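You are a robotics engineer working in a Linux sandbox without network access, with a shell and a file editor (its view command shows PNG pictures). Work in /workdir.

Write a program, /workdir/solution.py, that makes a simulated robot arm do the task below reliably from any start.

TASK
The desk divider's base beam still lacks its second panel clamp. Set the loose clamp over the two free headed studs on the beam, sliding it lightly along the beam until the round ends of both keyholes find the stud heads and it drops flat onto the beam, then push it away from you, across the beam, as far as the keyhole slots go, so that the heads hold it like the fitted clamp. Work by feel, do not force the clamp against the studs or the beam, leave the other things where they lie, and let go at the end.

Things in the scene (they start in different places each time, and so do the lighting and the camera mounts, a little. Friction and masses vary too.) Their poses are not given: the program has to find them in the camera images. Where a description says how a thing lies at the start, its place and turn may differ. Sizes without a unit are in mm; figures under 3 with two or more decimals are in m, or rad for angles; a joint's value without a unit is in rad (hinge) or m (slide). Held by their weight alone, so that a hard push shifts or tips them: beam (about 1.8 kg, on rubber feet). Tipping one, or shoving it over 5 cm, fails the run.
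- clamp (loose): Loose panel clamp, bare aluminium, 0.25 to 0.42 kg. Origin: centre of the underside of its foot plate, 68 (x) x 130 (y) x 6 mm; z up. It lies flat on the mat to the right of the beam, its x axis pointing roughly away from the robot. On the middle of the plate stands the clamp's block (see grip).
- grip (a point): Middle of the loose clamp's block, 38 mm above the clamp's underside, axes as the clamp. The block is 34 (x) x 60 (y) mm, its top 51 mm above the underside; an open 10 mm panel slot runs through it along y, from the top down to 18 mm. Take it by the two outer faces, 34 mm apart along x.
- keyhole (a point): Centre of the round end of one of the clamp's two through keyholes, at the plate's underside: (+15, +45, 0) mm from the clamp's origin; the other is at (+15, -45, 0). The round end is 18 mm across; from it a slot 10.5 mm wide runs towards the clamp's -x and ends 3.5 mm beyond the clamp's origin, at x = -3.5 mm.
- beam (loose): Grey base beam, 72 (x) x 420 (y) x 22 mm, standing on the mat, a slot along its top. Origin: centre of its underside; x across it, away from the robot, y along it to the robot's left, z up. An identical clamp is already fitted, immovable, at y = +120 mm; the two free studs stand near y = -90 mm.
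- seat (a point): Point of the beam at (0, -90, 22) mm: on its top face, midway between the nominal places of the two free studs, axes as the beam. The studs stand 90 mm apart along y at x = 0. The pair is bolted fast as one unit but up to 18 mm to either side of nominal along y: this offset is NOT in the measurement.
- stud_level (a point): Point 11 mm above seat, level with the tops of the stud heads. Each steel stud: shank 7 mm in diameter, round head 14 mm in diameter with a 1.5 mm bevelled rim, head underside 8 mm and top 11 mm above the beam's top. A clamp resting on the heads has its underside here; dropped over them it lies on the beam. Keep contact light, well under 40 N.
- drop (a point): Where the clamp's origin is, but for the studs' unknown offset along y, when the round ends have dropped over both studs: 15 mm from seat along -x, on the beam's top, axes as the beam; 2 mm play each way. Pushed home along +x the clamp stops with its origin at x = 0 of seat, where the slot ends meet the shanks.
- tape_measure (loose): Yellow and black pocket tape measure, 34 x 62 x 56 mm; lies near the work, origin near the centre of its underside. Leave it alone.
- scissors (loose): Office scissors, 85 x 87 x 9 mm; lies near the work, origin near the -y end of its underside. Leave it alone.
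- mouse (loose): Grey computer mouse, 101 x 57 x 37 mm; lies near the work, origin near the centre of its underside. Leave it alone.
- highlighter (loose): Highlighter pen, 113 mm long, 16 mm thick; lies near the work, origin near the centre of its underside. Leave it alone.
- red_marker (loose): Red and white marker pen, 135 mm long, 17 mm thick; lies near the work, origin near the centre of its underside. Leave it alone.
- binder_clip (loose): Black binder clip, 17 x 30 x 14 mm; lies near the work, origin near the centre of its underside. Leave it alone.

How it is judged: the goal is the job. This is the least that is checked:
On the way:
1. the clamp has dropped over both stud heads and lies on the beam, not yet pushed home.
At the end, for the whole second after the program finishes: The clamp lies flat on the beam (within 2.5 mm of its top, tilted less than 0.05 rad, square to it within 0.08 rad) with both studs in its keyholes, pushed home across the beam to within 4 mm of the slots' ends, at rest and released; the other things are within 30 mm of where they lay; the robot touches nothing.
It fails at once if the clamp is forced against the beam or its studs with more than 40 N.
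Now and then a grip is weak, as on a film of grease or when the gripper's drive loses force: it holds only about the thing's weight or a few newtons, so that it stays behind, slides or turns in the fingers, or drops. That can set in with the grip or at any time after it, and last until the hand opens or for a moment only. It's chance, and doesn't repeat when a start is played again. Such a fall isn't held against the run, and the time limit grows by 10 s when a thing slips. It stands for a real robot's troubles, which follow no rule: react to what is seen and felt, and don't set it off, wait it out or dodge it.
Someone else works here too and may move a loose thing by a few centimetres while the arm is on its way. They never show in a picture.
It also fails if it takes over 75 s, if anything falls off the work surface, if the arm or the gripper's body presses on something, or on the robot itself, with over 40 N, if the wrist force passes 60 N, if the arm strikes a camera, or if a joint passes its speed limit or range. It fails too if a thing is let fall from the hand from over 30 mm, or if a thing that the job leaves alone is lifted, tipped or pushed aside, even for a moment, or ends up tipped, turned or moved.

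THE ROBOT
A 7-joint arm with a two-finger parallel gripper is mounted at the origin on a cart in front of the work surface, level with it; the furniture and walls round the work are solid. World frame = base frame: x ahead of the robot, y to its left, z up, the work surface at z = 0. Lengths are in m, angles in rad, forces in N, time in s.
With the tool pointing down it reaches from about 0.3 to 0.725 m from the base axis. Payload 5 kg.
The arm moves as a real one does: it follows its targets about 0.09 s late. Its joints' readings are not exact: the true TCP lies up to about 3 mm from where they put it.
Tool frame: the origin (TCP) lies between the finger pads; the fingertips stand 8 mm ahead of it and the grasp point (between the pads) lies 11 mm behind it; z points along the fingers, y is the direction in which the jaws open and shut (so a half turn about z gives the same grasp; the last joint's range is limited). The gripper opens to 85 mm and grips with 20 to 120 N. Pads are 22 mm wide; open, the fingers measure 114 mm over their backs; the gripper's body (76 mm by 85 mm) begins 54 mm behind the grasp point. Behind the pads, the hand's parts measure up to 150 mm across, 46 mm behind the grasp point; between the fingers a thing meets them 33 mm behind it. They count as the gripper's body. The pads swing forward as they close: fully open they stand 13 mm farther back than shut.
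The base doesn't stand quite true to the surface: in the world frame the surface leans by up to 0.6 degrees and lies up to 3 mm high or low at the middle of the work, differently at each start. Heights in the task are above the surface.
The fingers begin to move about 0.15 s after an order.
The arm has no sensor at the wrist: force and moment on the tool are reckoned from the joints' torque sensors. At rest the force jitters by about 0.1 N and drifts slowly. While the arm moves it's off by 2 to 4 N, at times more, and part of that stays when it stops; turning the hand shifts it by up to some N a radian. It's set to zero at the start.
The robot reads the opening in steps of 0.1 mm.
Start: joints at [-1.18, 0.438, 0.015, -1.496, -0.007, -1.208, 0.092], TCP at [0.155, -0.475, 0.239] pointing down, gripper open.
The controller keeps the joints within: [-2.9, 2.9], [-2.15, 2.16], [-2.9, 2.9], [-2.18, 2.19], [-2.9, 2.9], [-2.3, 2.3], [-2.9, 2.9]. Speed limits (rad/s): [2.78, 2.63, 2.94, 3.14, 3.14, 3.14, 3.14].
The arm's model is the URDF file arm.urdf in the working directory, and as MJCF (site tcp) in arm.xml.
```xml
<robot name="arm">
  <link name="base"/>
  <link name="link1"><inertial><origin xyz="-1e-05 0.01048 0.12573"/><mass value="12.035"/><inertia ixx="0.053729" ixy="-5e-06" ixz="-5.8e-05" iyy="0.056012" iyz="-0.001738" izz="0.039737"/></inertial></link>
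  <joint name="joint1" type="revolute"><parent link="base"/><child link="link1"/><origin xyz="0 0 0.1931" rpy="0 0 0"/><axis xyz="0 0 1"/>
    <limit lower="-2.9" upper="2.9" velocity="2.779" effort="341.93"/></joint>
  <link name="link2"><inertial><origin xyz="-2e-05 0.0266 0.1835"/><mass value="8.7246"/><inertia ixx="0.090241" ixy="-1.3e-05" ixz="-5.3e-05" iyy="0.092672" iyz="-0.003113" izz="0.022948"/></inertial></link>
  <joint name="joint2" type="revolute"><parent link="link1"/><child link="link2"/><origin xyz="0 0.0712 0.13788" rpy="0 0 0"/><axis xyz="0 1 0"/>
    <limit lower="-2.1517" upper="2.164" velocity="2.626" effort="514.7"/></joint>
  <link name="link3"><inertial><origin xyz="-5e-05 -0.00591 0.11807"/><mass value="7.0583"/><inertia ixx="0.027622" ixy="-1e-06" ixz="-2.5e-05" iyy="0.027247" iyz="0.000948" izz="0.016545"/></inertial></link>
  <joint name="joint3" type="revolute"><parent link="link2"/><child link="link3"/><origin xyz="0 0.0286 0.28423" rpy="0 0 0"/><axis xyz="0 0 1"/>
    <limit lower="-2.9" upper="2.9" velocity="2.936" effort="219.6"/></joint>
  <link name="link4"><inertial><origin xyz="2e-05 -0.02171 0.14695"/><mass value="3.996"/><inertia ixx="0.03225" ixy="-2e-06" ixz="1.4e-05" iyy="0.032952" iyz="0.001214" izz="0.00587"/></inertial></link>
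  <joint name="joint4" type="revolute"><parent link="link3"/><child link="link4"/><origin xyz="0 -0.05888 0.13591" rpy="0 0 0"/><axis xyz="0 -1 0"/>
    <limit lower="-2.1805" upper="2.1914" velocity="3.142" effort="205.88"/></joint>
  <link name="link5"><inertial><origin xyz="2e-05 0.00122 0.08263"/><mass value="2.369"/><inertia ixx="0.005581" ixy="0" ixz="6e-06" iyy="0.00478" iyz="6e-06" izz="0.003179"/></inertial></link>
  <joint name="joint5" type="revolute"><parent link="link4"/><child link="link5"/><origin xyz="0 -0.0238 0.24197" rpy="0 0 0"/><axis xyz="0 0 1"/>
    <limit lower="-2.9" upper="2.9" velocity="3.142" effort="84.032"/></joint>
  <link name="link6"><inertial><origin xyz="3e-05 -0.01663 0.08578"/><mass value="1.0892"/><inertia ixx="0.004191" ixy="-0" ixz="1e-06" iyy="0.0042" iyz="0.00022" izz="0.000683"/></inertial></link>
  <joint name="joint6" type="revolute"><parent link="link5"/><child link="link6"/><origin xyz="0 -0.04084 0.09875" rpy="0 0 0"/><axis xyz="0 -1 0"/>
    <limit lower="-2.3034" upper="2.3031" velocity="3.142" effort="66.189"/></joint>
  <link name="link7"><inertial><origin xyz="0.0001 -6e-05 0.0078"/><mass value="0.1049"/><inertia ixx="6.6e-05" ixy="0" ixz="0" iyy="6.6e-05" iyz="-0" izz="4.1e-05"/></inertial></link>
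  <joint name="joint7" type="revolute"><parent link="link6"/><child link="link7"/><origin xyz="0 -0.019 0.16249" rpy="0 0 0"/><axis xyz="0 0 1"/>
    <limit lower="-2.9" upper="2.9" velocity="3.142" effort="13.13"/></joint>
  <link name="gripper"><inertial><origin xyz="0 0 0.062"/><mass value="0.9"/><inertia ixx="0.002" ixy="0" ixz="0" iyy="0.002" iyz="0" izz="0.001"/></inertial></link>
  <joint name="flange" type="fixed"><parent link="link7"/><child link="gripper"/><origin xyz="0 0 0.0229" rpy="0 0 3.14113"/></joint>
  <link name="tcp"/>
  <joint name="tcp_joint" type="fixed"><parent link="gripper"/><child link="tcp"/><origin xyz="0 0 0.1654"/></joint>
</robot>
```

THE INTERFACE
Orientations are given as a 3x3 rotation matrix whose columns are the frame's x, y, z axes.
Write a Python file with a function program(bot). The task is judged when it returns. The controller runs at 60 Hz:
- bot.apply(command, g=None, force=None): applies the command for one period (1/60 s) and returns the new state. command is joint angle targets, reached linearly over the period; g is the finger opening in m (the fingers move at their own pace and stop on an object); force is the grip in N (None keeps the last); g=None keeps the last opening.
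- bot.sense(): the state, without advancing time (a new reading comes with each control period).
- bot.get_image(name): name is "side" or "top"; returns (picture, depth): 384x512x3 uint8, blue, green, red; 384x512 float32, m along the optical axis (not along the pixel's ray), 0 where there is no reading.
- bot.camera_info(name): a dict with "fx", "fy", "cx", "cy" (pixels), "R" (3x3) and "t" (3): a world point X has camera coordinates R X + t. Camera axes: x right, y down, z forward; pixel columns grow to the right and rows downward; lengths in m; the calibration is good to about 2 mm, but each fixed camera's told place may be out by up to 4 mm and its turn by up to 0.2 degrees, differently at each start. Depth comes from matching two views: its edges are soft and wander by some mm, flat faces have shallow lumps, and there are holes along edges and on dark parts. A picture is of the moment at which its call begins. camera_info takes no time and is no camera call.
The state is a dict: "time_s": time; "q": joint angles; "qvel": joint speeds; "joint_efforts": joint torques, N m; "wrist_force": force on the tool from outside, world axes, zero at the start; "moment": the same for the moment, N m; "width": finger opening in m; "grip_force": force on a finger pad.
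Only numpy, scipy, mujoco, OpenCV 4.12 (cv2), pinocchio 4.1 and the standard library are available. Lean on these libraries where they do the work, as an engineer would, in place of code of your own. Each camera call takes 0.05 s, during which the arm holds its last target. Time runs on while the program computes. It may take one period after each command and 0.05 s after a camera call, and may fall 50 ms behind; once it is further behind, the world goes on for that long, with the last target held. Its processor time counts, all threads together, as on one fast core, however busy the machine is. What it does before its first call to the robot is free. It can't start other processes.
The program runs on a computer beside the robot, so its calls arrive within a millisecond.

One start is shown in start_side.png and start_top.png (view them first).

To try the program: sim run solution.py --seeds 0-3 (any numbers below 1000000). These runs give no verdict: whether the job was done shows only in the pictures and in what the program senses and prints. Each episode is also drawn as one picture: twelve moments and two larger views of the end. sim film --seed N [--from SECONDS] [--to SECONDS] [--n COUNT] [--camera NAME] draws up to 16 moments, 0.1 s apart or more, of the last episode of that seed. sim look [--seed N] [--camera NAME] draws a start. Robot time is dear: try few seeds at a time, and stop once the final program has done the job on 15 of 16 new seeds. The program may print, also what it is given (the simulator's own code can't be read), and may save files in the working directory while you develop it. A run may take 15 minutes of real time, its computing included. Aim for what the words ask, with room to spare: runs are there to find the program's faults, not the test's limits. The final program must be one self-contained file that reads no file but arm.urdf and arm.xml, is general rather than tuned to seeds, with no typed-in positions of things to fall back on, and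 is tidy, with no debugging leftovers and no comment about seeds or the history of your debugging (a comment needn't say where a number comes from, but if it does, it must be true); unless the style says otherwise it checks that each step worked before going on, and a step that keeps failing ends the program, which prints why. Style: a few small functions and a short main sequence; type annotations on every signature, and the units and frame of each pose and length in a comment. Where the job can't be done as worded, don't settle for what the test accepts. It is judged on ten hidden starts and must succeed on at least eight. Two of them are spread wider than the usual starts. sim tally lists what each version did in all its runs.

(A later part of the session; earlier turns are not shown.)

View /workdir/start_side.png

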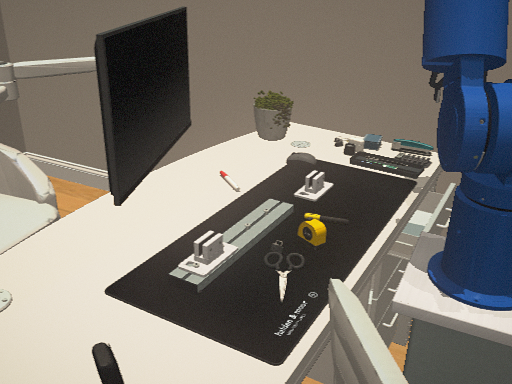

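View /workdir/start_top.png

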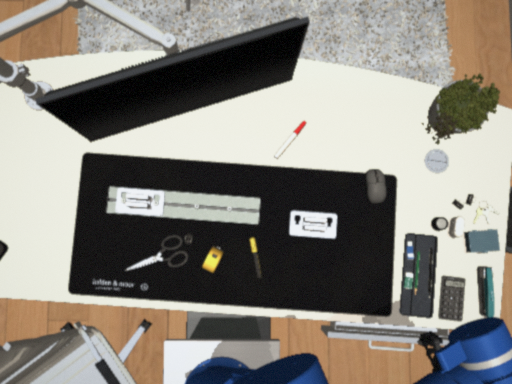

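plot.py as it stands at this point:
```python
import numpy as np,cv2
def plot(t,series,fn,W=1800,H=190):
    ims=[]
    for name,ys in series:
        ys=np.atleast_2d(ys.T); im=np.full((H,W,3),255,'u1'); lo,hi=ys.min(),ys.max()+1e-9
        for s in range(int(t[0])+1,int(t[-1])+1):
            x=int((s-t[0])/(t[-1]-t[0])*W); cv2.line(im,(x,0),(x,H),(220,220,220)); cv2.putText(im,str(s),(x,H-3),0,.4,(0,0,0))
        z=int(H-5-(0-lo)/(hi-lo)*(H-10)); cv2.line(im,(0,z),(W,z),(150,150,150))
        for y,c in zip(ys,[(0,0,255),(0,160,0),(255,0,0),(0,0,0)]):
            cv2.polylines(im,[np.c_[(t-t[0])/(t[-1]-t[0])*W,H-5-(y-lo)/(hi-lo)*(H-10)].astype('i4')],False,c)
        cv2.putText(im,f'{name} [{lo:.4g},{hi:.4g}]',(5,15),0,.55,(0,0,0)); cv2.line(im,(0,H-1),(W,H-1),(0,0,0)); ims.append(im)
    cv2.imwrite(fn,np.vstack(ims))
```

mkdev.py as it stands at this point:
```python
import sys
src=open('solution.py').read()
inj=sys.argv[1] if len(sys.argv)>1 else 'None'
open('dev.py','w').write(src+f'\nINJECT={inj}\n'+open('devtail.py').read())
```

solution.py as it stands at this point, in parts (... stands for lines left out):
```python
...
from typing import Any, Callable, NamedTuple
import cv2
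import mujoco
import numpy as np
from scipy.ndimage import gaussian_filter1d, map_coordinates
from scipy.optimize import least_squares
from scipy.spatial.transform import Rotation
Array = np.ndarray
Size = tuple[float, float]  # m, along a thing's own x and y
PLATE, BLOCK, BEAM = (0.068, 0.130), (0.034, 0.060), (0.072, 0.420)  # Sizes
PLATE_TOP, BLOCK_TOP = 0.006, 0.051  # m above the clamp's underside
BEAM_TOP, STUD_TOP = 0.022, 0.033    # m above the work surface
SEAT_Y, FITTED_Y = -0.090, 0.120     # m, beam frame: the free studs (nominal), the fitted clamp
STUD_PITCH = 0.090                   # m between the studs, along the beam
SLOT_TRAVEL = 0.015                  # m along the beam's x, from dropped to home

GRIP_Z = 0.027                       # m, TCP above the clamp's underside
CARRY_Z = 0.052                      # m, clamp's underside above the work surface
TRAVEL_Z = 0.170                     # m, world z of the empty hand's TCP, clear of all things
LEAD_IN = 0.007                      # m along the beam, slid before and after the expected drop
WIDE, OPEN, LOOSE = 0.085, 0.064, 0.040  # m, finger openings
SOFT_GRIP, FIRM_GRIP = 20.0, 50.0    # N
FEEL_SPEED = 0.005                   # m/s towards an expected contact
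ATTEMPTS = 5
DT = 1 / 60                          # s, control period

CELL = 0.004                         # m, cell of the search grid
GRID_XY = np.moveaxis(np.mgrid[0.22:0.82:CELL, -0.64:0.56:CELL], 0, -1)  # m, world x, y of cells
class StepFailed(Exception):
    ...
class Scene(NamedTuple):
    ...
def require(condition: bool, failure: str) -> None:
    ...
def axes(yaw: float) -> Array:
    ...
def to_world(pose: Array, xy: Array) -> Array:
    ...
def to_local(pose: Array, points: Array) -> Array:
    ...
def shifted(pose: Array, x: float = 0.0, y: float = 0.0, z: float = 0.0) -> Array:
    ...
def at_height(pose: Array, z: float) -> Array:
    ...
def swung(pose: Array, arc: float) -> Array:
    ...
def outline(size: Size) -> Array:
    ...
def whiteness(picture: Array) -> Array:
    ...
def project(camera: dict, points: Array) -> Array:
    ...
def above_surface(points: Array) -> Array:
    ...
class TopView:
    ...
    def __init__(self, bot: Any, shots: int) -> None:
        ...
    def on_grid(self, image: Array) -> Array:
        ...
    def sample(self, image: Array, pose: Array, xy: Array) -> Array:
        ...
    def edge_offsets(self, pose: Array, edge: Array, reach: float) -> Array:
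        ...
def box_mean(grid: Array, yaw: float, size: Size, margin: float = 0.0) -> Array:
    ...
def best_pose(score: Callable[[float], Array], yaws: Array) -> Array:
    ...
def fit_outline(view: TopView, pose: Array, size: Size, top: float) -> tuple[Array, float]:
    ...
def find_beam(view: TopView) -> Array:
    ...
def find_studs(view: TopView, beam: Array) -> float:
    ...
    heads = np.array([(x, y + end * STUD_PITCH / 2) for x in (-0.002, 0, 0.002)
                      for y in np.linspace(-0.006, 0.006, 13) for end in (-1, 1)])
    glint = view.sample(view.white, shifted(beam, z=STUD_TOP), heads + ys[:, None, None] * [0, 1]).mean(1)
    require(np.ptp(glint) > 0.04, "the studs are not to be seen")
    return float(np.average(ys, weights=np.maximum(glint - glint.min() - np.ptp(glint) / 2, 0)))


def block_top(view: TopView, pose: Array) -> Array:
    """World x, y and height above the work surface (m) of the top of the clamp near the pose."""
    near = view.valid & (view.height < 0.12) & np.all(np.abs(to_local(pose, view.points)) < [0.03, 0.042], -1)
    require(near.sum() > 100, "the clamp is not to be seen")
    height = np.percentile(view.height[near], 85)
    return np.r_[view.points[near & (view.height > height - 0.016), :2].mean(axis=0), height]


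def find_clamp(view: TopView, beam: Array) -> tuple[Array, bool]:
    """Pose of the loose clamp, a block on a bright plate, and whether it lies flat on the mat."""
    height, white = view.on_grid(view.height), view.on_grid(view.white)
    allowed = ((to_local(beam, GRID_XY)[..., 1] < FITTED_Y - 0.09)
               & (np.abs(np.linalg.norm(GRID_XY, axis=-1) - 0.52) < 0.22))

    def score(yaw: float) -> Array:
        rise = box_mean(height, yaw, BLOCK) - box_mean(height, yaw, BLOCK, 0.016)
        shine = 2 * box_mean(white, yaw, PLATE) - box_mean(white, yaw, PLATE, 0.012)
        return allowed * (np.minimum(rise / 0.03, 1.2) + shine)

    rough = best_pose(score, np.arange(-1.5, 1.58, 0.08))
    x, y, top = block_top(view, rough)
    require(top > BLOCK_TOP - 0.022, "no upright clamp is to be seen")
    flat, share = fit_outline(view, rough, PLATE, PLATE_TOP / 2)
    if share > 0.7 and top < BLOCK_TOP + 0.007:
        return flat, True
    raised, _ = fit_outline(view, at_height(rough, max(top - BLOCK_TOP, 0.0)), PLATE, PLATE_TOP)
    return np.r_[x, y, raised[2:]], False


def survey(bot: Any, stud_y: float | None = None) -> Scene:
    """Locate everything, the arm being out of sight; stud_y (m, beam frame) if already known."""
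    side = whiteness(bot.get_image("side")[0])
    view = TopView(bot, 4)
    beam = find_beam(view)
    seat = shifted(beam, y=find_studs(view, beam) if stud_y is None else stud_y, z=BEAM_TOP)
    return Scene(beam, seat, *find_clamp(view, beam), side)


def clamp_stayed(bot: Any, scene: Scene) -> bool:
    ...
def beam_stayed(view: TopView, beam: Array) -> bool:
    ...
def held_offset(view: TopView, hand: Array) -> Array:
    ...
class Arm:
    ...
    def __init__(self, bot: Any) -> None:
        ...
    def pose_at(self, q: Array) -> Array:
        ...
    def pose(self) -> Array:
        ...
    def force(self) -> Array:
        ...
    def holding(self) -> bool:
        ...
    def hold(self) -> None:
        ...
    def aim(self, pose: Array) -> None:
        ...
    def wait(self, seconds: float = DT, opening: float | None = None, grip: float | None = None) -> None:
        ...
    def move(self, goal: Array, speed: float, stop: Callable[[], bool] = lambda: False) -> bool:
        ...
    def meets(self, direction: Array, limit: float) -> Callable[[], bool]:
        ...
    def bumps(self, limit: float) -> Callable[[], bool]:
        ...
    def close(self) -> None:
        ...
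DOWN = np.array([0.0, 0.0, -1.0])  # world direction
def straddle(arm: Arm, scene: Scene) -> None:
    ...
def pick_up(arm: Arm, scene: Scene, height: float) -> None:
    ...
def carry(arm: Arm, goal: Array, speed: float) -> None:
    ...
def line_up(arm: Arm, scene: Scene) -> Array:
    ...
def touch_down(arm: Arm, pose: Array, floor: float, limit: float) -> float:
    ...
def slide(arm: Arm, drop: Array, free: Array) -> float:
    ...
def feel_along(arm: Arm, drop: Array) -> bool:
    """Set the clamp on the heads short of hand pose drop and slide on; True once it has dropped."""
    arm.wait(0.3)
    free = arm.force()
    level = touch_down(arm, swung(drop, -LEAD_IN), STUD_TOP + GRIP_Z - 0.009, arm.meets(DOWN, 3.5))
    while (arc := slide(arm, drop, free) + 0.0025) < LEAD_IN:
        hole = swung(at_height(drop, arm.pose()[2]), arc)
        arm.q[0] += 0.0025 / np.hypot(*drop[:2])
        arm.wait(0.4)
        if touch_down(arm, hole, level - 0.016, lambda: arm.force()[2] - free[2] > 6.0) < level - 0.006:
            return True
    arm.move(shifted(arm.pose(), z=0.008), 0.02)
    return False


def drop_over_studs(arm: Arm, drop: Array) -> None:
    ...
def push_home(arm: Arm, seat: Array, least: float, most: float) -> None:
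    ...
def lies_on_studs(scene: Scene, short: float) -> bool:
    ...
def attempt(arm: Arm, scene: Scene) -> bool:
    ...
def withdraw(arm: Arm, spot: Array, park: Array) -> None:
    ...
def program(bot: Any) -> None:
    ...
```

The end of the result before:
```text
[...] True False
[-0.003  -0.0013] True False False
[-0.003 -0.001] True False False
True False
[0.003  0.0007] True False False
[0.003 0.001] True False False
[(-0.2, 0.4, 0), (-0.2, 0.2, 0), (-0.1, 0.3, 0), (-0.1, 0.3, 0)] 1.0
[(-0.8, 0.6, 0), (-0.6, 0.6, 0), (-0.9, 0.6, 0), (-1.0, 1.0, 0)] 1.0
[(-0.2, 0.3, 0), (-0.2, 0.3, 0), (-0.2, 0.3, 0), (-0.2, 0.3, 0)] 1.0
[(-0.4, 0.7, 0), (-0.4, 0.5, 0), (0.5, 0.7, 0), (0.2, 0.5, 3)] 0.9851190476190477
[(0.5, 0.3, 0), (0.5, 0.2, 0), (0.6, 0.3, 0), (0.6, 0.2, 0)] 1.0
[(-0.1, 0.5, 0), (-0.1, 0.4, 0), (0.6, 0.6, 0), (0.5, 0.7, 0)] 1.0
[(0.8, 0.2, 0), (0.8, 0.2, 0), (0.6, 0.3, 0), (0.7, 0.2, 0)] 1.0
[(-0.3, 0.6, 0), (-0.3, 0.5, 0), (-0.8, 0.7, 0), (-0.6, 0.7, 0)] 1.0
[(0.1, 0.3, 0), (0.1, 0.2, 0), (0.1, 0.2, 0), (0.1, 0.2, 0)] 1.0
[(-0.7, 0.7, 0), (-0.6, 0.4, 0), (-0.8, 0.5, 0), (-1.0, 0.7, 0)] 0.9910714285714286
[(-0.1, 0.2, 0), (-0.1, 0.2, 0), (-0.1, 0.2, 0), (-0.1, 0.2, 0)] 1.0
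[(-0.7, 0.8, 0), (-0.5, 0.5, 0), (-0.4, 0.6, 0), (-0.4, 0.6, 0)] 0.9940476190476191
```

```bash
cd /workdir; python3 - <<'E'
s=open('solution.py').read()
a=s.index("def block_top("); b=s.index("def find_clamp(")
s=s[:a]+'''def locate_block(view: TopView, pose: Array) -> Array:
    """World x, y of the block of the clamp near the pose, and the height of its underside (m)."""
    x, y = np.moveaxis(np.abs(to_local(pose, view.points)), -1, 0)
    low = view.valid & (view.height < 0.12)
    block, ends = low & (x < 0.03) & (y < 0.042), low & (x < 0.024) & (y > 0.044) & (y < 0.058)
    require(block.sum() > 100 and ends.sum() > 30, "the clamp is not to be seen")
    top, plate = np.percentile(view.height[block], 85), np.median(view.height[ends])
    require(top > plate + 0.018, "no upright clamp is to be seen")
    return np.r_[view.points[block & (view.height > top - 0.014), :2].mean(axis=0), max(plate - PLATE_TOP, 0)]


'''+s[b:]
a=s.index("    x, y, top = block_top"); b=s.index("def survey(")
s=s[:a]+'''    block = locate_block(view, rough)
    flat, share = fit_outline(view, rough, PLATE, PLATE_TOP / 2)
    if share > 0.7 and block[2] < 0.005:
        return flat, True
    return np.r_[block, fit_outline(view, at_height(rough, block[2]), PLATE, PLATE_TOP)[0][3]], False


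'''+s[b:]
open('solution.py','w').write(s)
E
cat > v5.py <<'E'
import sys,pickle,numpy as np,mujoco
from plot import plot
m=mujoco.MjModel.from_xml_path('arm.xml'); dd=mujoco.MjData(m)
def fk(q): dd.qpos[:]=q; mujoco.mj_kinematics(m,dd); return dd.site_xpos[0].copy()
d=pickle.load(open(f'data/r{sys.argv[1]}.pkl','rb')); L=d['log']
if len(sys.argv)>2: L=L[(L[:,0]>float(sys.argv[2]))&(L[:,0]<float(sys.argv[3]))]
T=np.array([fk(q) for q in L[:,1:8]])*1e3;P=np.array([fk(q) for q in L[:,8:15]])*1e3
plot(L[:,0],[('x',np.c_[T[:,0],P[:,0]]),('y',np.c_[T[:,1],P[:,1]]),('z',np.c_[T[:,2],P[:,2]]),('F',L[:,15:18]),('M',L[:,18:21]),('w',L[:,21]),('gf',L[:,22])],'p0.png')
E
python3 mkdev.py; sim run dev.py --seeds 0-3
```

```text
seed 0: ran (30.08 s, 1.72 s of it while the program computed)
  peaks (forces smoothed over 0.04 s; joint_speed as a share of its limit): {'wrist_N': 13.0, 'joint_speed': 0.45}
  printed:
        0.0 survey beam [ 0.5568  0.154   0.     -0.159 ] ys -0.0776 clamp [ 0.4898 -0.2445  0.      0.0949] rel [  -3.0656 -326.4958] mat True
        1.2 pick_up None
       10.9 held_offset [3.1 1.5]
       11.4 held_offset [2.9 1.2]
       11.9 held_offset [3.  1.2]
        8.0 line_up [ 0.5265  0.0789  0.079  -0.159 ]
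       12.5 touch_down 62.1 F [-0.3 -1.1  3.6]
       16.1 slide -5.3 F [ 1.7 -1.  -3.1]
       17.0 touch_down 51.3 F [ 1.7 -2.  11.4]
       19.4 push_home end rel seat [ 0.4399 -4.1258]
       24.2 withdraw None
       27.8 survey beam [ 0.5569  0.1539  0.     -0.1581] ys -0.0776 clamp [ 0.5436  0.077   0.0244 -0.157 ] rel [-1.0322 -0.5043] mat False
    The clamp is home.
    key 5267
seed 1: ran (31.75 s, 1.3 s of it while the program computed)
  peaks (forces smoothed over 0.04 s; joint_speed as a share of its limit): {'wrist_N': 15.34, 'joint_speed': 0.44}
  printed:
        0.0 survey beam [ 0.5001  0.129   0.     -0.0254] ys -0.0885 clamp [ 0.3714 -0.3541  0.      0.0703] rel [-116.3959 -397.6943] mat True
        0.8 pick_up None
       10.9 held_offset [-2.8 -0.3]
       11.4 held_offset [-2.8 -0.3]
       11.9 held_offset [-2.5 -0.8]
        7.0 line_up [ 0.4856  0.0412  0.079  -0.0254]
       12.5 touch_down 59.2 F [-3.8 -0.4  8.9]
       16.7 slide -1.9 F [-2.2  0.  -1.5]
       18.5 touch_down 48.3 F [-1.  -3.6 16.3]
       20.9 push_home end rel seat [6.6377 0.8118]
       26.0 withdraw None
       29.5 survey beam [ 0.5003  0.1288  0.     -0.0253] ys -0.0885 clamp [ 0.4961  0.0419  0.021  -0.0258] rel [-2.0352  1.5306] mat False
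    The clamp is home.
    key 6075
seed 2: ran (36.5 s, 2.22 s of it while the program computed)
  peaks (forces smoothed over 0.04 s; joint_speed as a share of its limit): {'wrist_N': 13.08, 'joint_speed': 0.45}; upsets: ['clamp was moved 19 mm at 2.4 s']
  printed:
        0.0 survey beam [ 0.5419  0.1573  0.     -0.133 ] ys -0.0844 clamp [ 0.5336 -0.2151  0.      0.1382] rel [  41.1542 -285.8919] mat True
        0.9 pick_up FAIL the clamp has been moved
    Step failed: the clamp has been moved.
        3.8 withdraw None
        6.5 survey beam [ 0.5419  0.1573  0.     -0.1331] ys -0.0844 clamp [ 0.5502 -0.2241  0.      0.1376] rel [  58.8405 -292.5311] mat True
        7.5 pick_up None
       17.6 held_offset [3.2 1. ]
       18.1 held_offset [3.5 nan]
       18.6 held_offset [3.  0.5]
       14.5 line_up [ 0.5126  0.0753  0.079  -0.1331]
       19.2 touch_down 62.1 F [-1.3 -2.7  2.1]
       22.8 slide -6.2 F [-0.3 -1.4 -2.9]
       23.4 touch_down 51.5 F [-0.5 -3.3 14.2]
       25.8 push_home end rel seat [ 0.2998 -4.4572]
       30.5 withdraw None
       34.1 survey beam [ 0.542   0.1573  0.     -0.1327] ys -0.0844 clamp [ 0.5298  0.0714  0.0211 -0.1311] rel [-0.7899 -2.3325] mat False
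    The clamp is home.
    key 4788
seed 3: ran (35.49 s, 2.24 s of it while the program computed)
  peaks (forces smoothed over 0.04 s; joint_speed as a share of its limit): {'wrist_N': 17.04, 'joint_speed': 0.4}; upsets: ['clamp was moved 25 mm at 1.8 s']
  printed:
        0.0 survey beam [0.5211 0.1212 0.     0.0708] ys -0.0995 clamp [ 0.4444 -0.1749  0.      0.2875] rel [ -97.4298 -190.4483] mat True
        0.9 pick_up FAIL the clamp has been moved
    Step failed: the clamp has been moved.
        3.6 withdraw None
        6.2 survey beam [0.5211 0.1212 0.     0.0708] ys -0.0995 clamp [ 0.4317 -0.1535  0.      0.2887] rel [-108.5595 -168.2264] mat True
        7.2 pick_up None
       16.1 held_offset [-1.3 -0.8]
       16.6 held_offset [-1.3 -0.8]
       17.1 held_offset [-1.6 -0.8]
       14.0 line_up [0.5144 0.0217 0.079  0.0708]
       17.7 touch_down 61.8 F [-0.9 -1.7  3.9]
       21.3 slide -4.0 F [ 0.1 -1.6 -2.4]
       22.3 touch_down 51.0 F [-0.7  1.5  9.8]
       24.7 push_home end rel seat [ 4.1009 -0.8193]
       29.6 withdraw None
       33.1 survey beam [0.5212 0.1212 0.     0.0719] ys -0.0995 clamp [0.5281 0.0211 0.0214 0.0714] rel [-0.3283 -0.8446] mat False
    The clamp is home.
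    key 5538
seed 0 drawn, picture: /workdir/pics/film_16_0.png
seed 1 drawn, picture: /workdir/pics/film_16_1.png
seed 2 drawn, picture: /workdir/pics/film_16_2.png
seed 3 drawn, picture: /workdir/pics/film_16_3.png
4 run
```

```bash
cd /workdir; python3 v5.py 4788 19 32; cp p0.png p1.png; python3 v5.py 6075 12 27.5
```

View /workdir/p0.png

View /workdir/p1.png

View /workdir/pics/film_16_2.png

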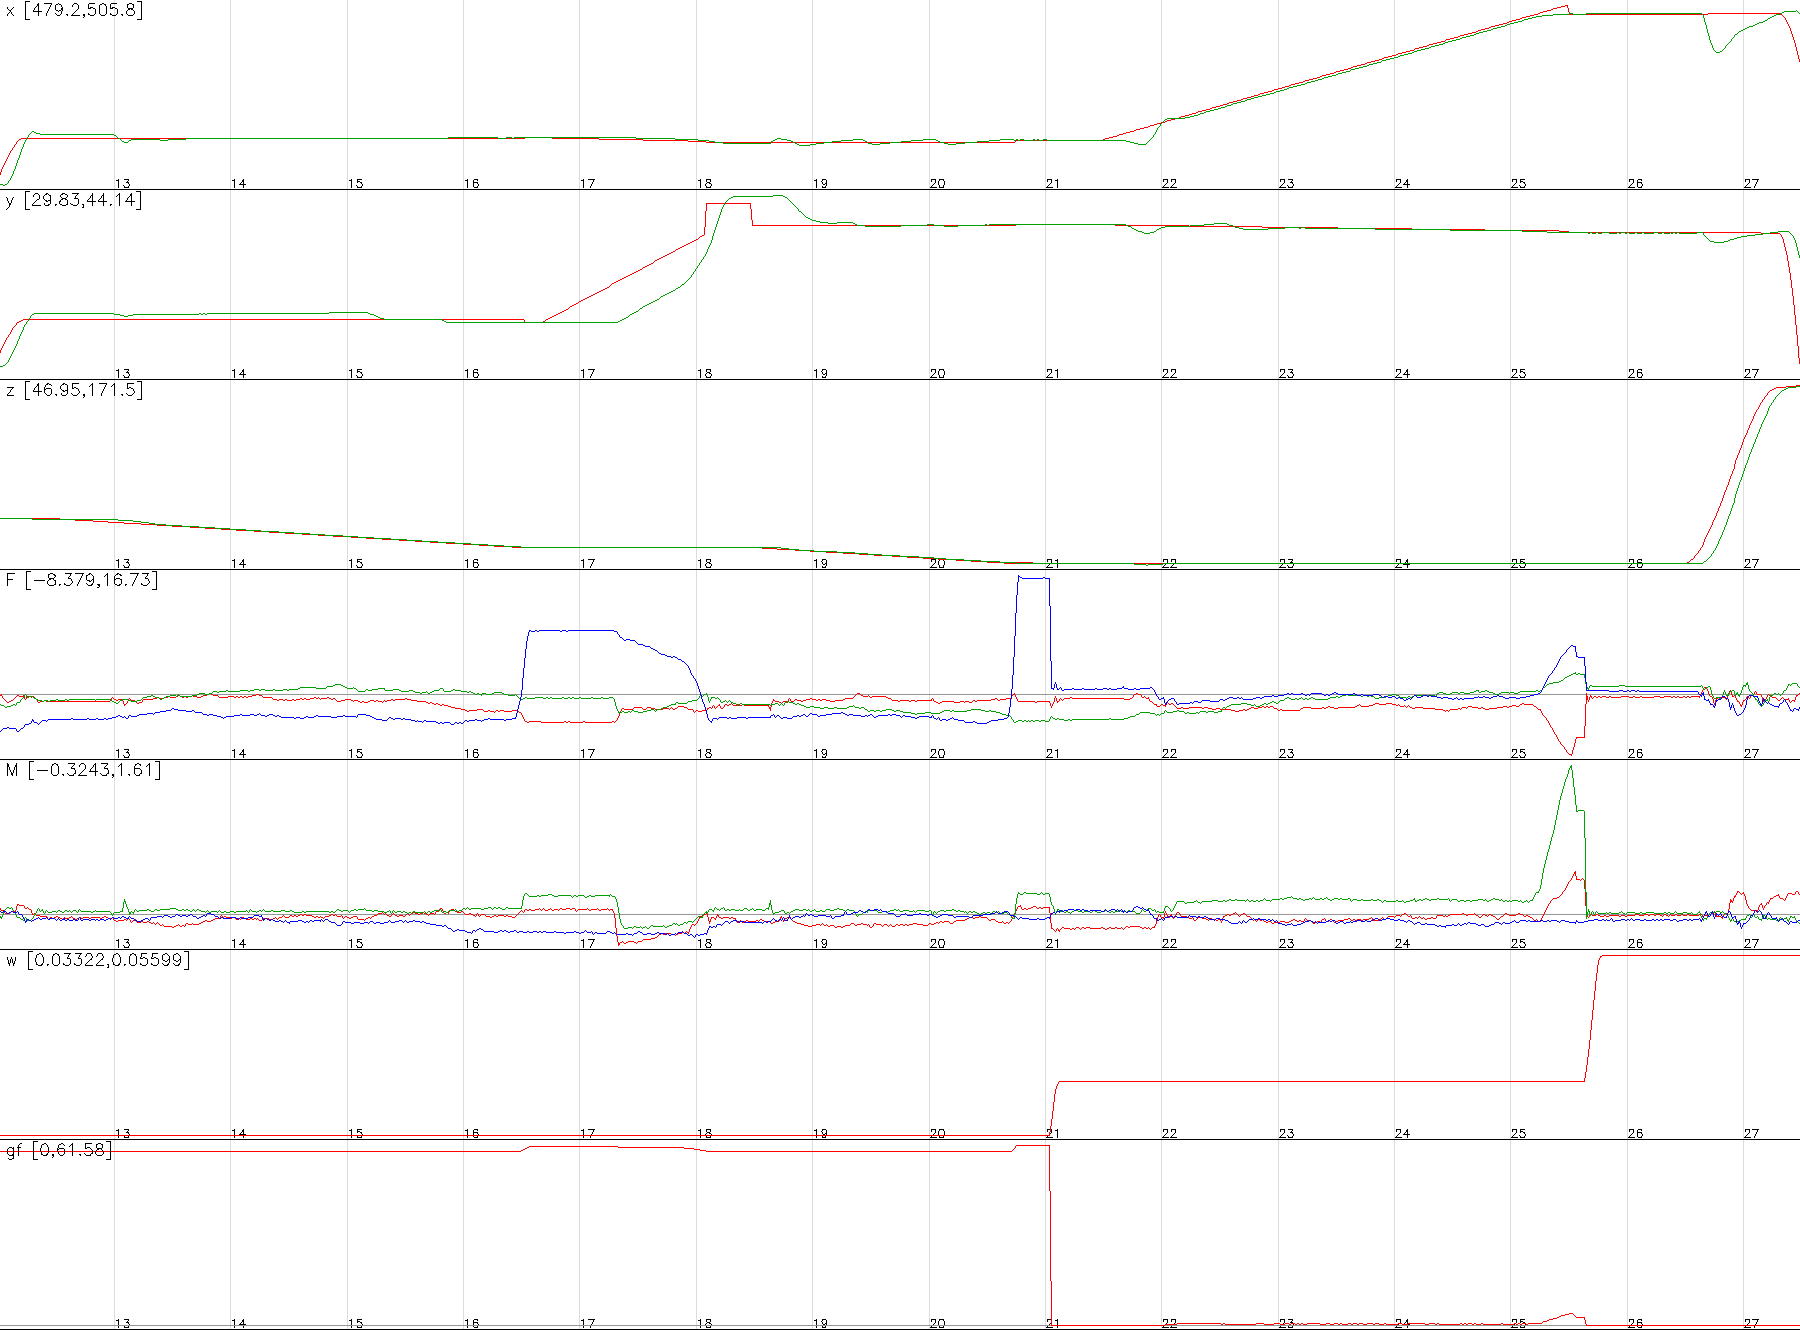

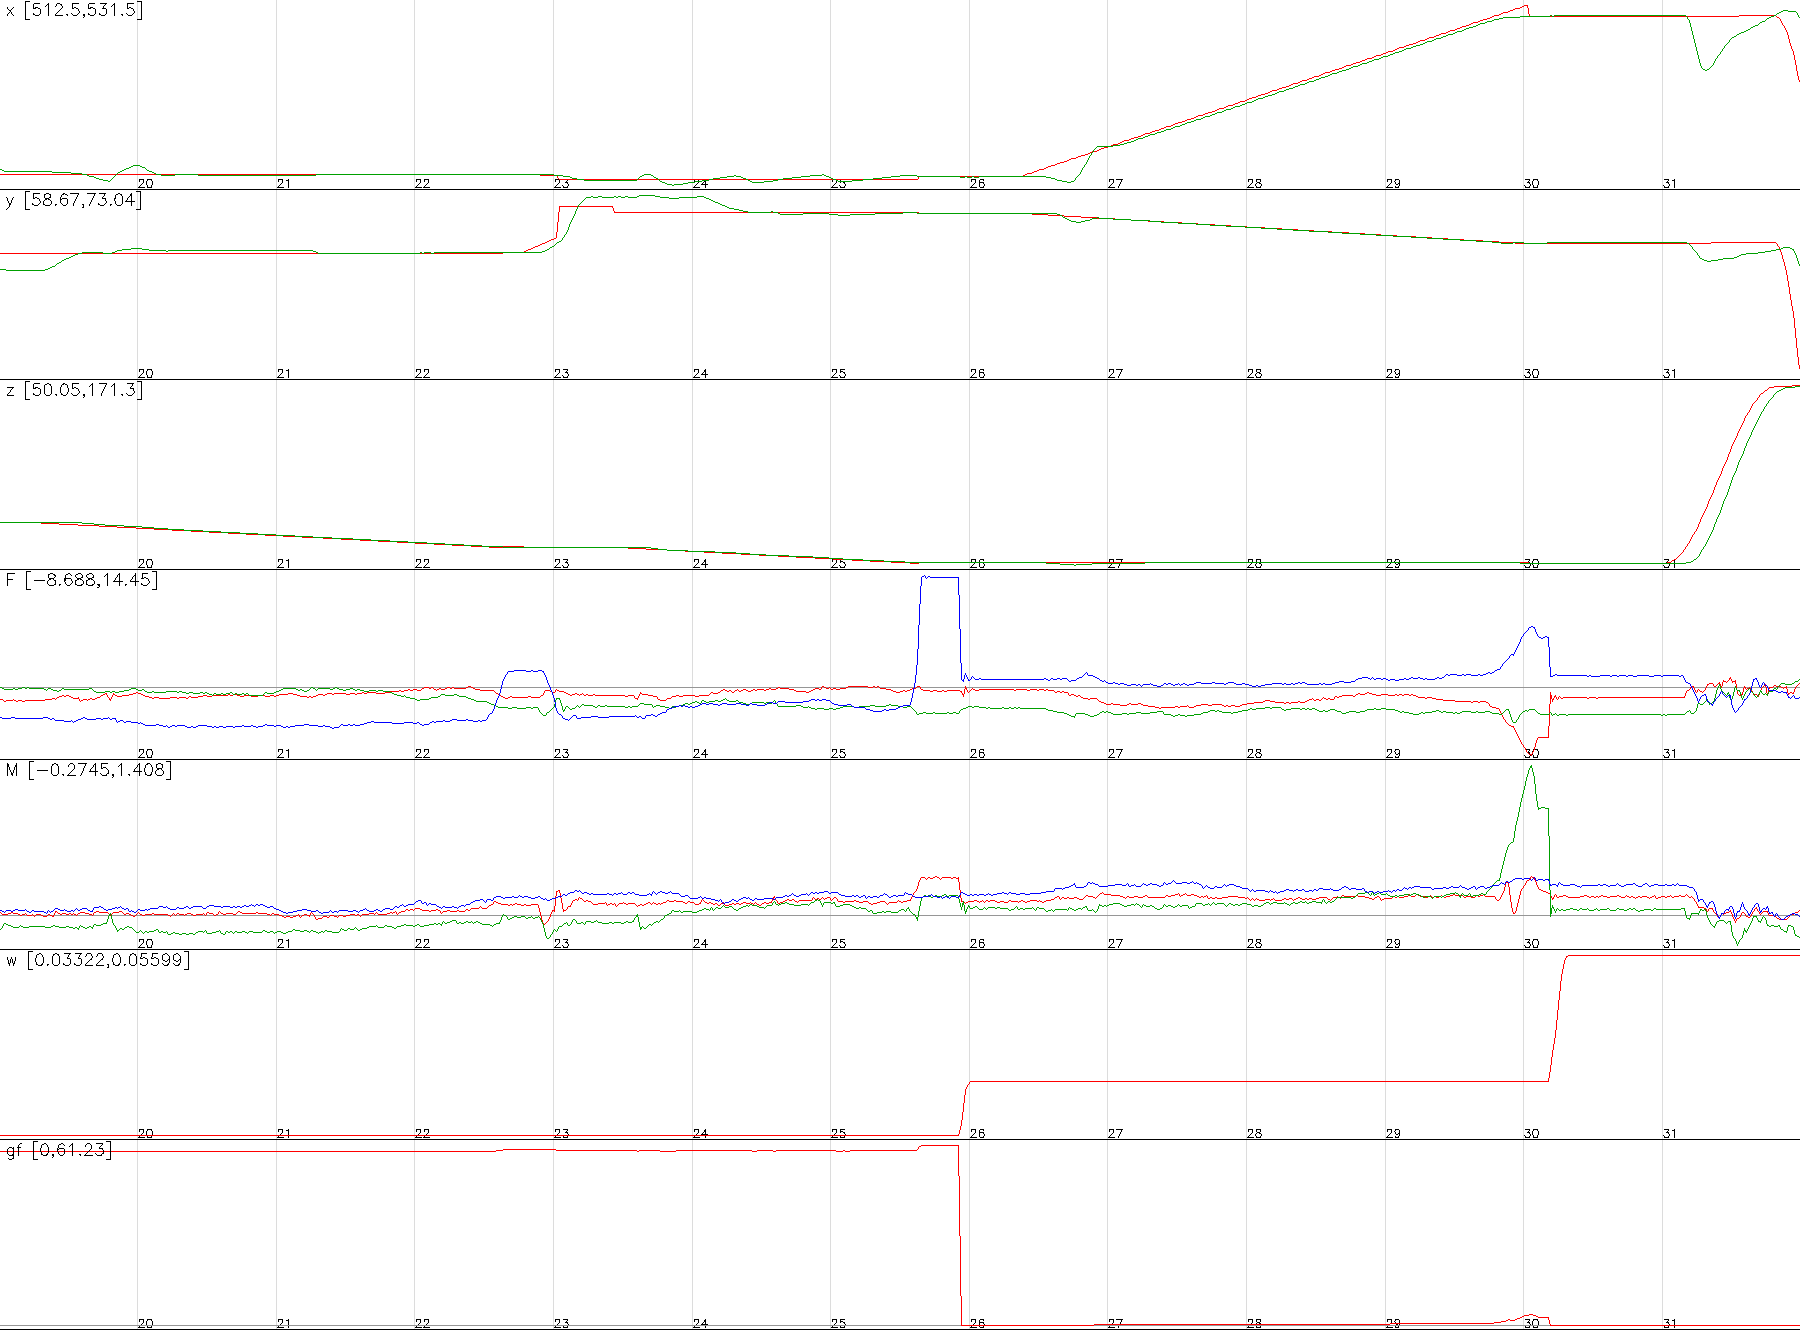

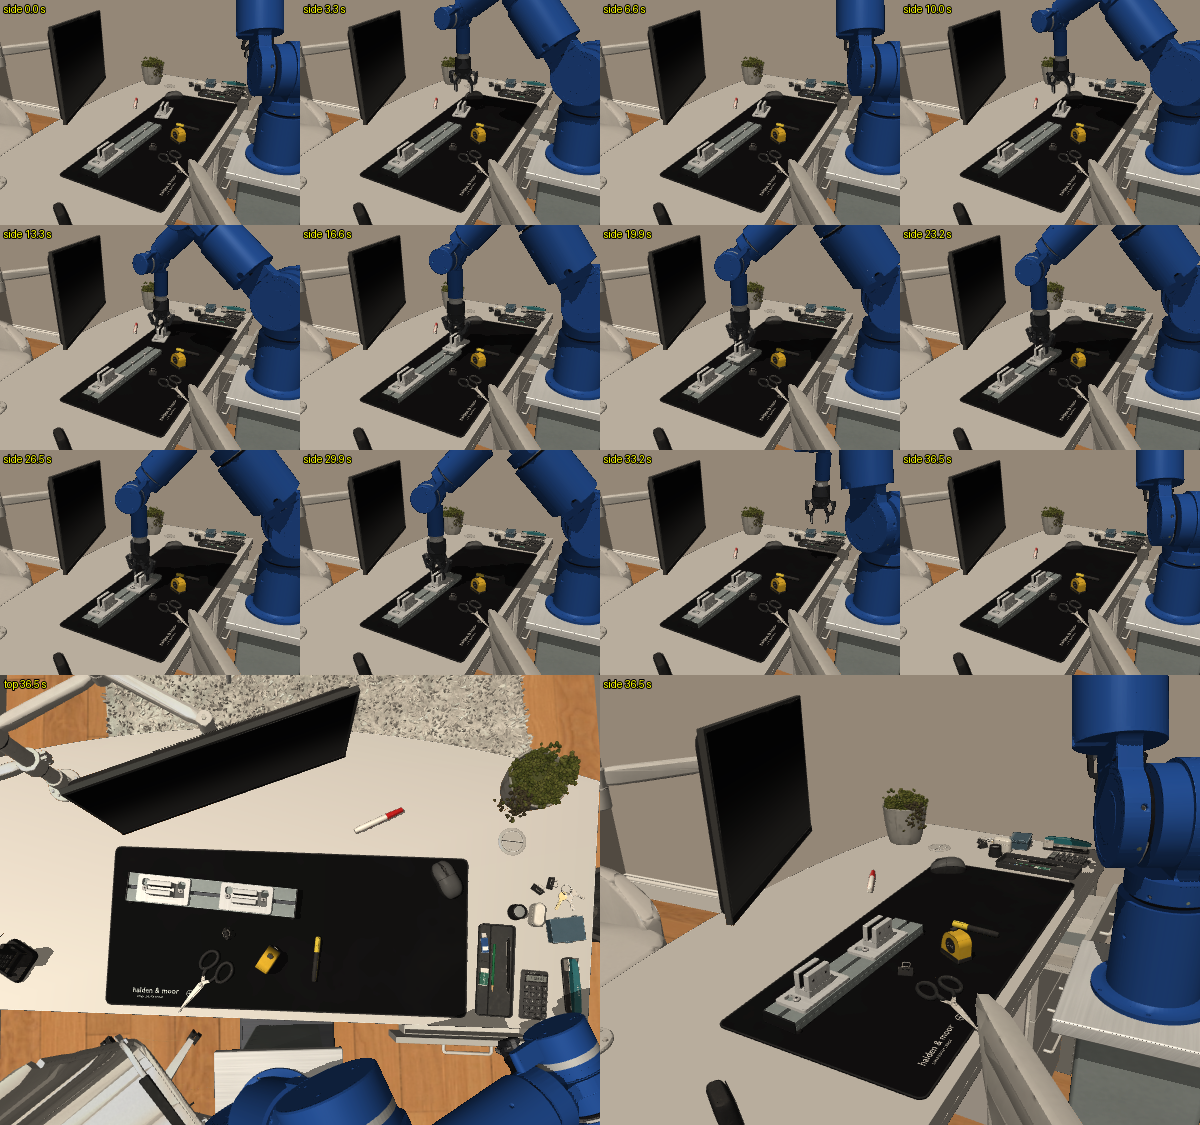

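```bash
cd /workdir; python3 - <<'E'
s=open('solution.py').read()
s=s.replace("LEAD_IN = 0.007 ","LEAD_IN = 0.009 ").replace("block[2] < 0.005","block[2] < 0.007")
s=s.replace("        arm.q[0] += 0.0025 / np.hypot(*drop[:2])\n        arm.wait(0.4)","        arm.q[0] = arm.state[\"q\"][0] + 0.0025 / np.hypot(*drop[:2])\n        arm.wait(0.3)")
open('solution.py','w').write(s)
E
python3 mkdev.py; sim run dev.py --seeds 4-13 | grep -v drawn
```

```text
seed 4: ran (31.57 s, 1.57 s of it while the program computed)
  peaks (forces smoothed over 0.04 s; joint_speed as a share of its limit): {'wrist_N': 15.41, 'joint_speed': 0.43}
  printed:
        0.0 survey beam [ 0.5586  0.0678  0.     -0.1389] ys -0.0857 clamp [ 0.4569 -0.3129  0.      0.5714] rel [ -48.0485 -305.4544] mat True
        1.0 pick_up None
       10.9 held_offset [-4.8 -4. ]
       11.4 held_offset [-5.  -4.3]
       11.9 held_offset [-4.6 -4.3]
        7.6 line_up [ 0.5372 -0.0115  0.079  -0.1389]
       12.6 touch_down 59.4 F [0.5 3.  8.6]
       16.7 slide -4.0 F [ 2.7  1.7 -0.7]
       18.4 touch_down 48.5 F [ 0.9  4.3 16.7]
       20.9 push_home end rel seat [8.233  2.6747]
       25.8 withdraw None
       29.2 survey beam [ 0.5588  0.0677  0.     -0.1381] ys -0.0857 clamp [ 0.5493 -0.0182  0.0239 -0.1372] rel [ 2.4624 -0.719 ] mat False
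    The clamp is home.
    key 5615
seed 5: ran (31.75 s, 1.67 s of it while the program computed)
  peaks (forces smoothed over 0.04 s; joint_speed as a share of its limit): {'wrist_N': 10.28, 'joint_speed': 0.48}
  printed:
        0.0 survey beam [0.5534 0.1727 0.     0.1358] ys -0.0949 clamp [ 0.4856 -0.3391  0.     -0.5026] rel [-136.5013 -403.0908] mat True
        1.1 pick_up None
       11.8 held_offset [-1.6  0.5]
       12.3 held_offset [-1.5  0.7]
       12.8 held_offset [-1.8  0.2]
        7.7 line_up [0.553  0.0764 0.079  0.1358]
       13.4 touch_down 64.0 F [-0.4 -2.   6.3]
       16.6 slide -3.6 F [ 1.2 -3.2 -2.6]
       18.4 touch_down 53.2 F [-0.2 -1.9 11.6]
       20.8 push_home end rel seat [ 4.7537 -1.3183]
       25.7 withdraw None
       29.4 survey beam [0.5537 0.1728 0.     0.137 ] ys -0.0949 clamp [0.5661 0.0789 0.0227 0.1385] rel [-0.5979  0.1532] mat False
    The clamp is home.
    key 5630
seed 6: ran (30.02 s, 1.62 s of it while the program computed)
  peaks (forces smoothed over 0.04 s; joint_speed as a share of its limit): {'wrist_N': 15.44, 'joint_speed': 0.39}
  printed:
        0.0 survey beam [0.4942 0.0865 0.     0.1264] ys -0.0951 clamp [ 0.438  -0.2358  0.      0.2795] rel [ -96.4093 -217.5307] mat True
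        1.1 pick_up None
       10.0 held_offset [0.1 0.7]
       10.5 held_offset [0.2 1. ]
       11.0 held_offset [-0.   0.2]
        7.7 line_up [ 0.4913 -0.0104  0.079   0.1264]
       11.6 touch_down 60.4 F [-0.6 -2.3  8.4]
       15.5 slide -4.2 F [ 0.2 -2.2 -0.7]
       16.9 touch_down 49.5 F [-0.2  0.2 16.2]
       19.3 push_home end rel seat [ 3.3524 -1.7911]
       24.3 withdraw None
       27.6 survey beam [0.4945 0.0865 0.     0.1275] ys -0.0951 clamp [ 0.5045 -0.0076  0.0233  0.1272] rel [-2.0272  0.5217] mat False
    The clamp is home.
    key 8420
seed 7: ran (30.51 s, 1.84 s of it while the program computed)
  peaks (forces smoothed over 0.04 s; joint_speed as a share of its limit): {'wrist_N': 12.87, 'joint_speed': 0.41}
  printed:
        0.0 survey beam [ 0.5953  0.076   0.     -0.0888] ys -0.0977 clamp [ 0.4367 -0.3652  0.      0.6139] rel [-118.8925 -355.8412] mat True
        1.1 pick_up None
       11.2 held_offset [0.7 0.5]
       11.7 held_offset [1.  0.5]
       12.2 held_offset [0.9 0.2]
        7.5 line_up [ 0.5708 -0.0203  0.079  -0.0888]
       12.8 touch_down 64.1 F [-0.3 -3.   2.6]
       16.0 slide -4.7 F [ 0.5 -3.4 -1.2]
       17.2 touch_down 53.2 F [ 0.  -3.5  5.1]
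       19.6 push_home end rel seat [ 2.0446 -3.1594]
       24.5 withdraw None
       28.0 survey beam [ 0.5956  0.076   0.     -0.0875] ys -0.0977 clamp [ 0.5865 -0.0242  0.0248 -0.0903] rel [-0.2972 -2.8978] mat False
    The clamp is home.
    key 7837
seed 8: ran (36.23 s, 1.82 s of it while the program computed)
  peaks (forces smoothed over 0.04 s; joint_speed as a share of its limit): {'wrist_N': 16.18, 'joint_speed': 0.63}; upsets: ['clamp was moved 16 mm at 1.9 s']
  printed:
        0.0 survey beam [0.5102 0.0613 0.     0.1156] ys -0.1056 clamp [ 0.4563 -0.3376  0.     -0.5821] rel [ -99.5818 -284.365 ] mat True
        0.8 pick_up FAIL the clamp has been moved
    Step failed: the clamp has been moved.
        3.1 withdraw None
        5.5 survey beam [0.5102 0.0613 0.     0.1156] ys -0.1056 clamp [ 0.4653 -0.3245  0.     -0.582 ] rel [ -89.1145 -272.4161] mat True
        6.3 pick_up None
       15.9 held_offset [-1.6  1.7]
       16.4 held_offset [-1.6  1.7]
       16.9 held_offset [-1.8  1.5]
       12.8 line_up [ 0.5093 -0.0468  0.079   0.1156]
       17.5 touch_down 60.0 F [-2.4  1.6  7.3]
       21.5 slide -3.9 F [-1.3  0.9 -2. ]
       23.1 touch_down 49.1 F [-1.1  1.7 17.1]
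       25.6 push_home end rel seat [ 5.3382 -2.4512]
       30.6 withdraw None
       33.9 survey beam [0.5104 0.0613 0.     0.1165] ys -0.1056 clamp [ 0.5243 -0.0424  0.0239  0.1169] rel [1.7518 1.0238] mat False
    The clamp is home.
    key 5794
seed 9: ran (37.69 s, 2.42 s of it while the program computed)
  peaks (forces smoothed over 0.04 s; joint_speed as a share of its limit): {'wrist_N': 14.68, 'joint_speed': 0.44}; upsets: ['clamp was moved 22 mm at 2.6 s']
  printed:
        0.0 survey beam [ 0.5443  0.129   0.     -0.1208] ys -0.0992 clamp [ 0.5427 -0.2336  0.     -0.0275] rel [  42.1144 -260.8616] mat True
        1.1 pick_up FAIL the clamp has been moved
    Step failed: the clamp has been moved.
        4.0 withdraw None
        6.7 survey beam [ 0.5443  0.129   0.     -0.1207] ys -0.0992 clamp [ 0.5236 -0.2443  0.     -0.0274] rel [  24.4137 -273.8811] mat True
        7.8 pick_up None
       17.3 held_offset [4.7 1.2]
       17.8 held_offset [4.7 1. ]
       18.3 held_offset [4.9 1. ]
       14.7 line_up [ 0.5125  0.0318  0.079  -0.1207]
       18.9 touch_down 59.5 F [-2.2 -1.4  6.3]
       23.0 slide -3.8 F [-0.9 -3.  -2.7]
       24.5 touch_down 48.6 F [-2.1 -0.4 13.8]
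       26.9 push_home end rel seat [-1.1394 -2.5973]
       31.9 withdraw None
       35.4 survey beam [ 0.5446  0.1289  0.     -0.1189] ys -0.0992 clamp [ 0.5336  0.0303  0.023  -0.1197] rel [ 0.7284 -0.043 ] mat False
    The clamp is home.
    key 5332
seed 10: ran (30.79 s, 1.77 s of it while the program computed)
  peaks (forces smoothed over 0.04 s; joint_speed as a share of its limit): {'wrist_N': 15.91, 'joint_speed': 0.44}
  printed:
        0.0 survey beam [ 0.5065  0.1867  0.     -0.0155] ys -0.0850 clamp [ 0.4405 -0.1858  0.      0.2462] rel [ -60.2381 -288.4992] mat True
        1.2 pick_up None
       10.7 held_offset [-0.4 -0.8]
       11.2 held_offset [ 0.2 -0.3]
       11.7 held_offset [-0.5 -1. ]
        8.0 line_up [ 0.4904  0.1026  0.079  -0.0155]
       12.3 touch_down 61.1 F [-2.2  0.6  8.4]
       16.1 slide -4.2 F [-0.9 -0.3 -0.5]
       17.5 touch_down 50.2 F [-3.1  0.1 15.9]
       19.9 push_home end rel seat [ 3.3909 -1.1951]
       24.8 withdraw None
       28.5 survey beam [ 0.5067  0.1869  0.     -0.0153] ys -0.0850 clamp [ 0.5063  0.1018  0.0242 -0.0125] rel [ 0.8368 -0.0985] mat False
    The clamp is home.
    key 6965
seed 11: ran (30.17 s, 1.54 s of it while the program computed)
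  peaks (forces smoothed over 0.04 s; joint_speed as a share of its limit): {'wrist_N': 13.96, 'joint_speed': 0.44}
  printed:
        0.0 survey beam [ 0.5451  0.0971  0.     -0.1518] ys -0.1008 clamp [ 0.4457 -0.2088  0.      0.4711] rel [ -52.0421 -216.6586] mat True
        1.0 pick_up None
       10.3 held_offset [-5.5 -4.5]
       10.8 held_offset [-5.5 -4.8]
       11.3 held_offset [-5.5 -4.8]
        7.8 line_up [ 0.5212  0.0036  0.079  -0.1518]
       12.0 touch_down 60.2 F [-0.4 -0.8  4.4]
       15.9 slide -5.2 F [ 0.2 -1.2  0. ]
       17.1 touch_down 49.2 F [ 0.  3. 11.]
       19.5 push_home end rel seat [9.407  1.8354]
       24.4 withdraw None
       27.9 survey beam [ 0.5455  0.0972  0.     -0.1505] ys -0.1008 clamp [ 0.5281 -0.0049  0.0238 -0.1503] rel [-1.8351 -2.7914] mat False
    The clamp is home.
    key 6616
seed 12: ran (29.07 s, 1.57 s of it while the program computed)
  peaks (forces smoothed over 0.04 s; joint_speed as a share of its limit): {'wrist_N': 16.38, 'joint_speed': 0.37}
  printed:
        0.0 survey beam [ 0.5509 -0.0066  0.      0.0762] ys -0.0753 clamp [ 0.4284 -0.1306  0.      0.2618] rel [-131.5725  -39.0175] mat True
        1.1 pick_up None
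        9.4 held_offset [-0.8 -0.8]
        9.9 held_offset [-0.8 -0.8]
       10.4 held_offset [-0.6 -0.8]
        8.0 line_up [ 0.5423 -0.082   0.079   0.0762]
       11.0 touch_down 61.1 F [-4.2  1.5  8.1]
       14.7 slide -4.1 F [-3.7  1.4 -0.8]
       16.1 touch_down 50.1 F [-5.6  0.7 12.2]
       18.5 push_home end rel seat [ 3.5361 -0.9506]
       23.5 withdraw None
       26.8 survey beam [ 0.5511 -0.0065  0.      0.0773] ys -0.0753 clamp [ 0.5571 -0.0812  0.0242  0.0768] rel [0.2289 0.4658] mat False
    The clamp is home.
    key 8362
seed 13: ran (37.14 s, 2.69 s of it while the program computed)
  peaks (forces smoothed over 0.04 s; joint_speed as a share of its limit): {'wrist_N': 13.53, 'joint_speed': 0.45}; upsets: ['clamp was moved 32 mm at 1.8 s']
  printed:
        0.0 survey beam [ 0.5392  0.132   0.     -0.1391] ys -0.0734 clamp [ 0.4503 -0.385   0.     -0.1373] rel [ -16.3744 -450.9118] mat True
        1.1 pick_up FAIL the clamp has been moved
    Step failed: the clamp has been moved.
        3.4 withdraw None
        5.6 survey beam [ 0.5392  0.132   0.     -0.1391] ys -0.0734 clamp [ 0.4329 -0.4115  0.     -0.137 ] rel [ -29.8783 -479.6261] mat True
        6.8 pick_up None
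       17.2 held_offset [ 0.7 -0.8]
       17.8 held_offset [ 0.9 -0. ]
       18.3 held_offset [ 0.9 -0.5]
       13.1 line_up [ 0.5134  0.0619  0.079  -0.1391]
       18.9 touch_down 61.2 F [3.6 1.1 6.7]
       22.6 slide -4.5 F [3.  0.7 0.1]
       23.9 touch_down 50.3 F [ 2.1  1.5 15.4]
       26.4 push_home end rel seat [ 2.0486 -1.8973]
       31.2 withdraw None
       34.8 survey beam [ 0.5393  0.1319  0.     -0.1383] ys -0.0734 clamp [ 0.529   0.0588  0.0229 -0.1387] rel [-0.1212 -0.5389] mat False
    The clamp is home.
    key 4701
10 run
```

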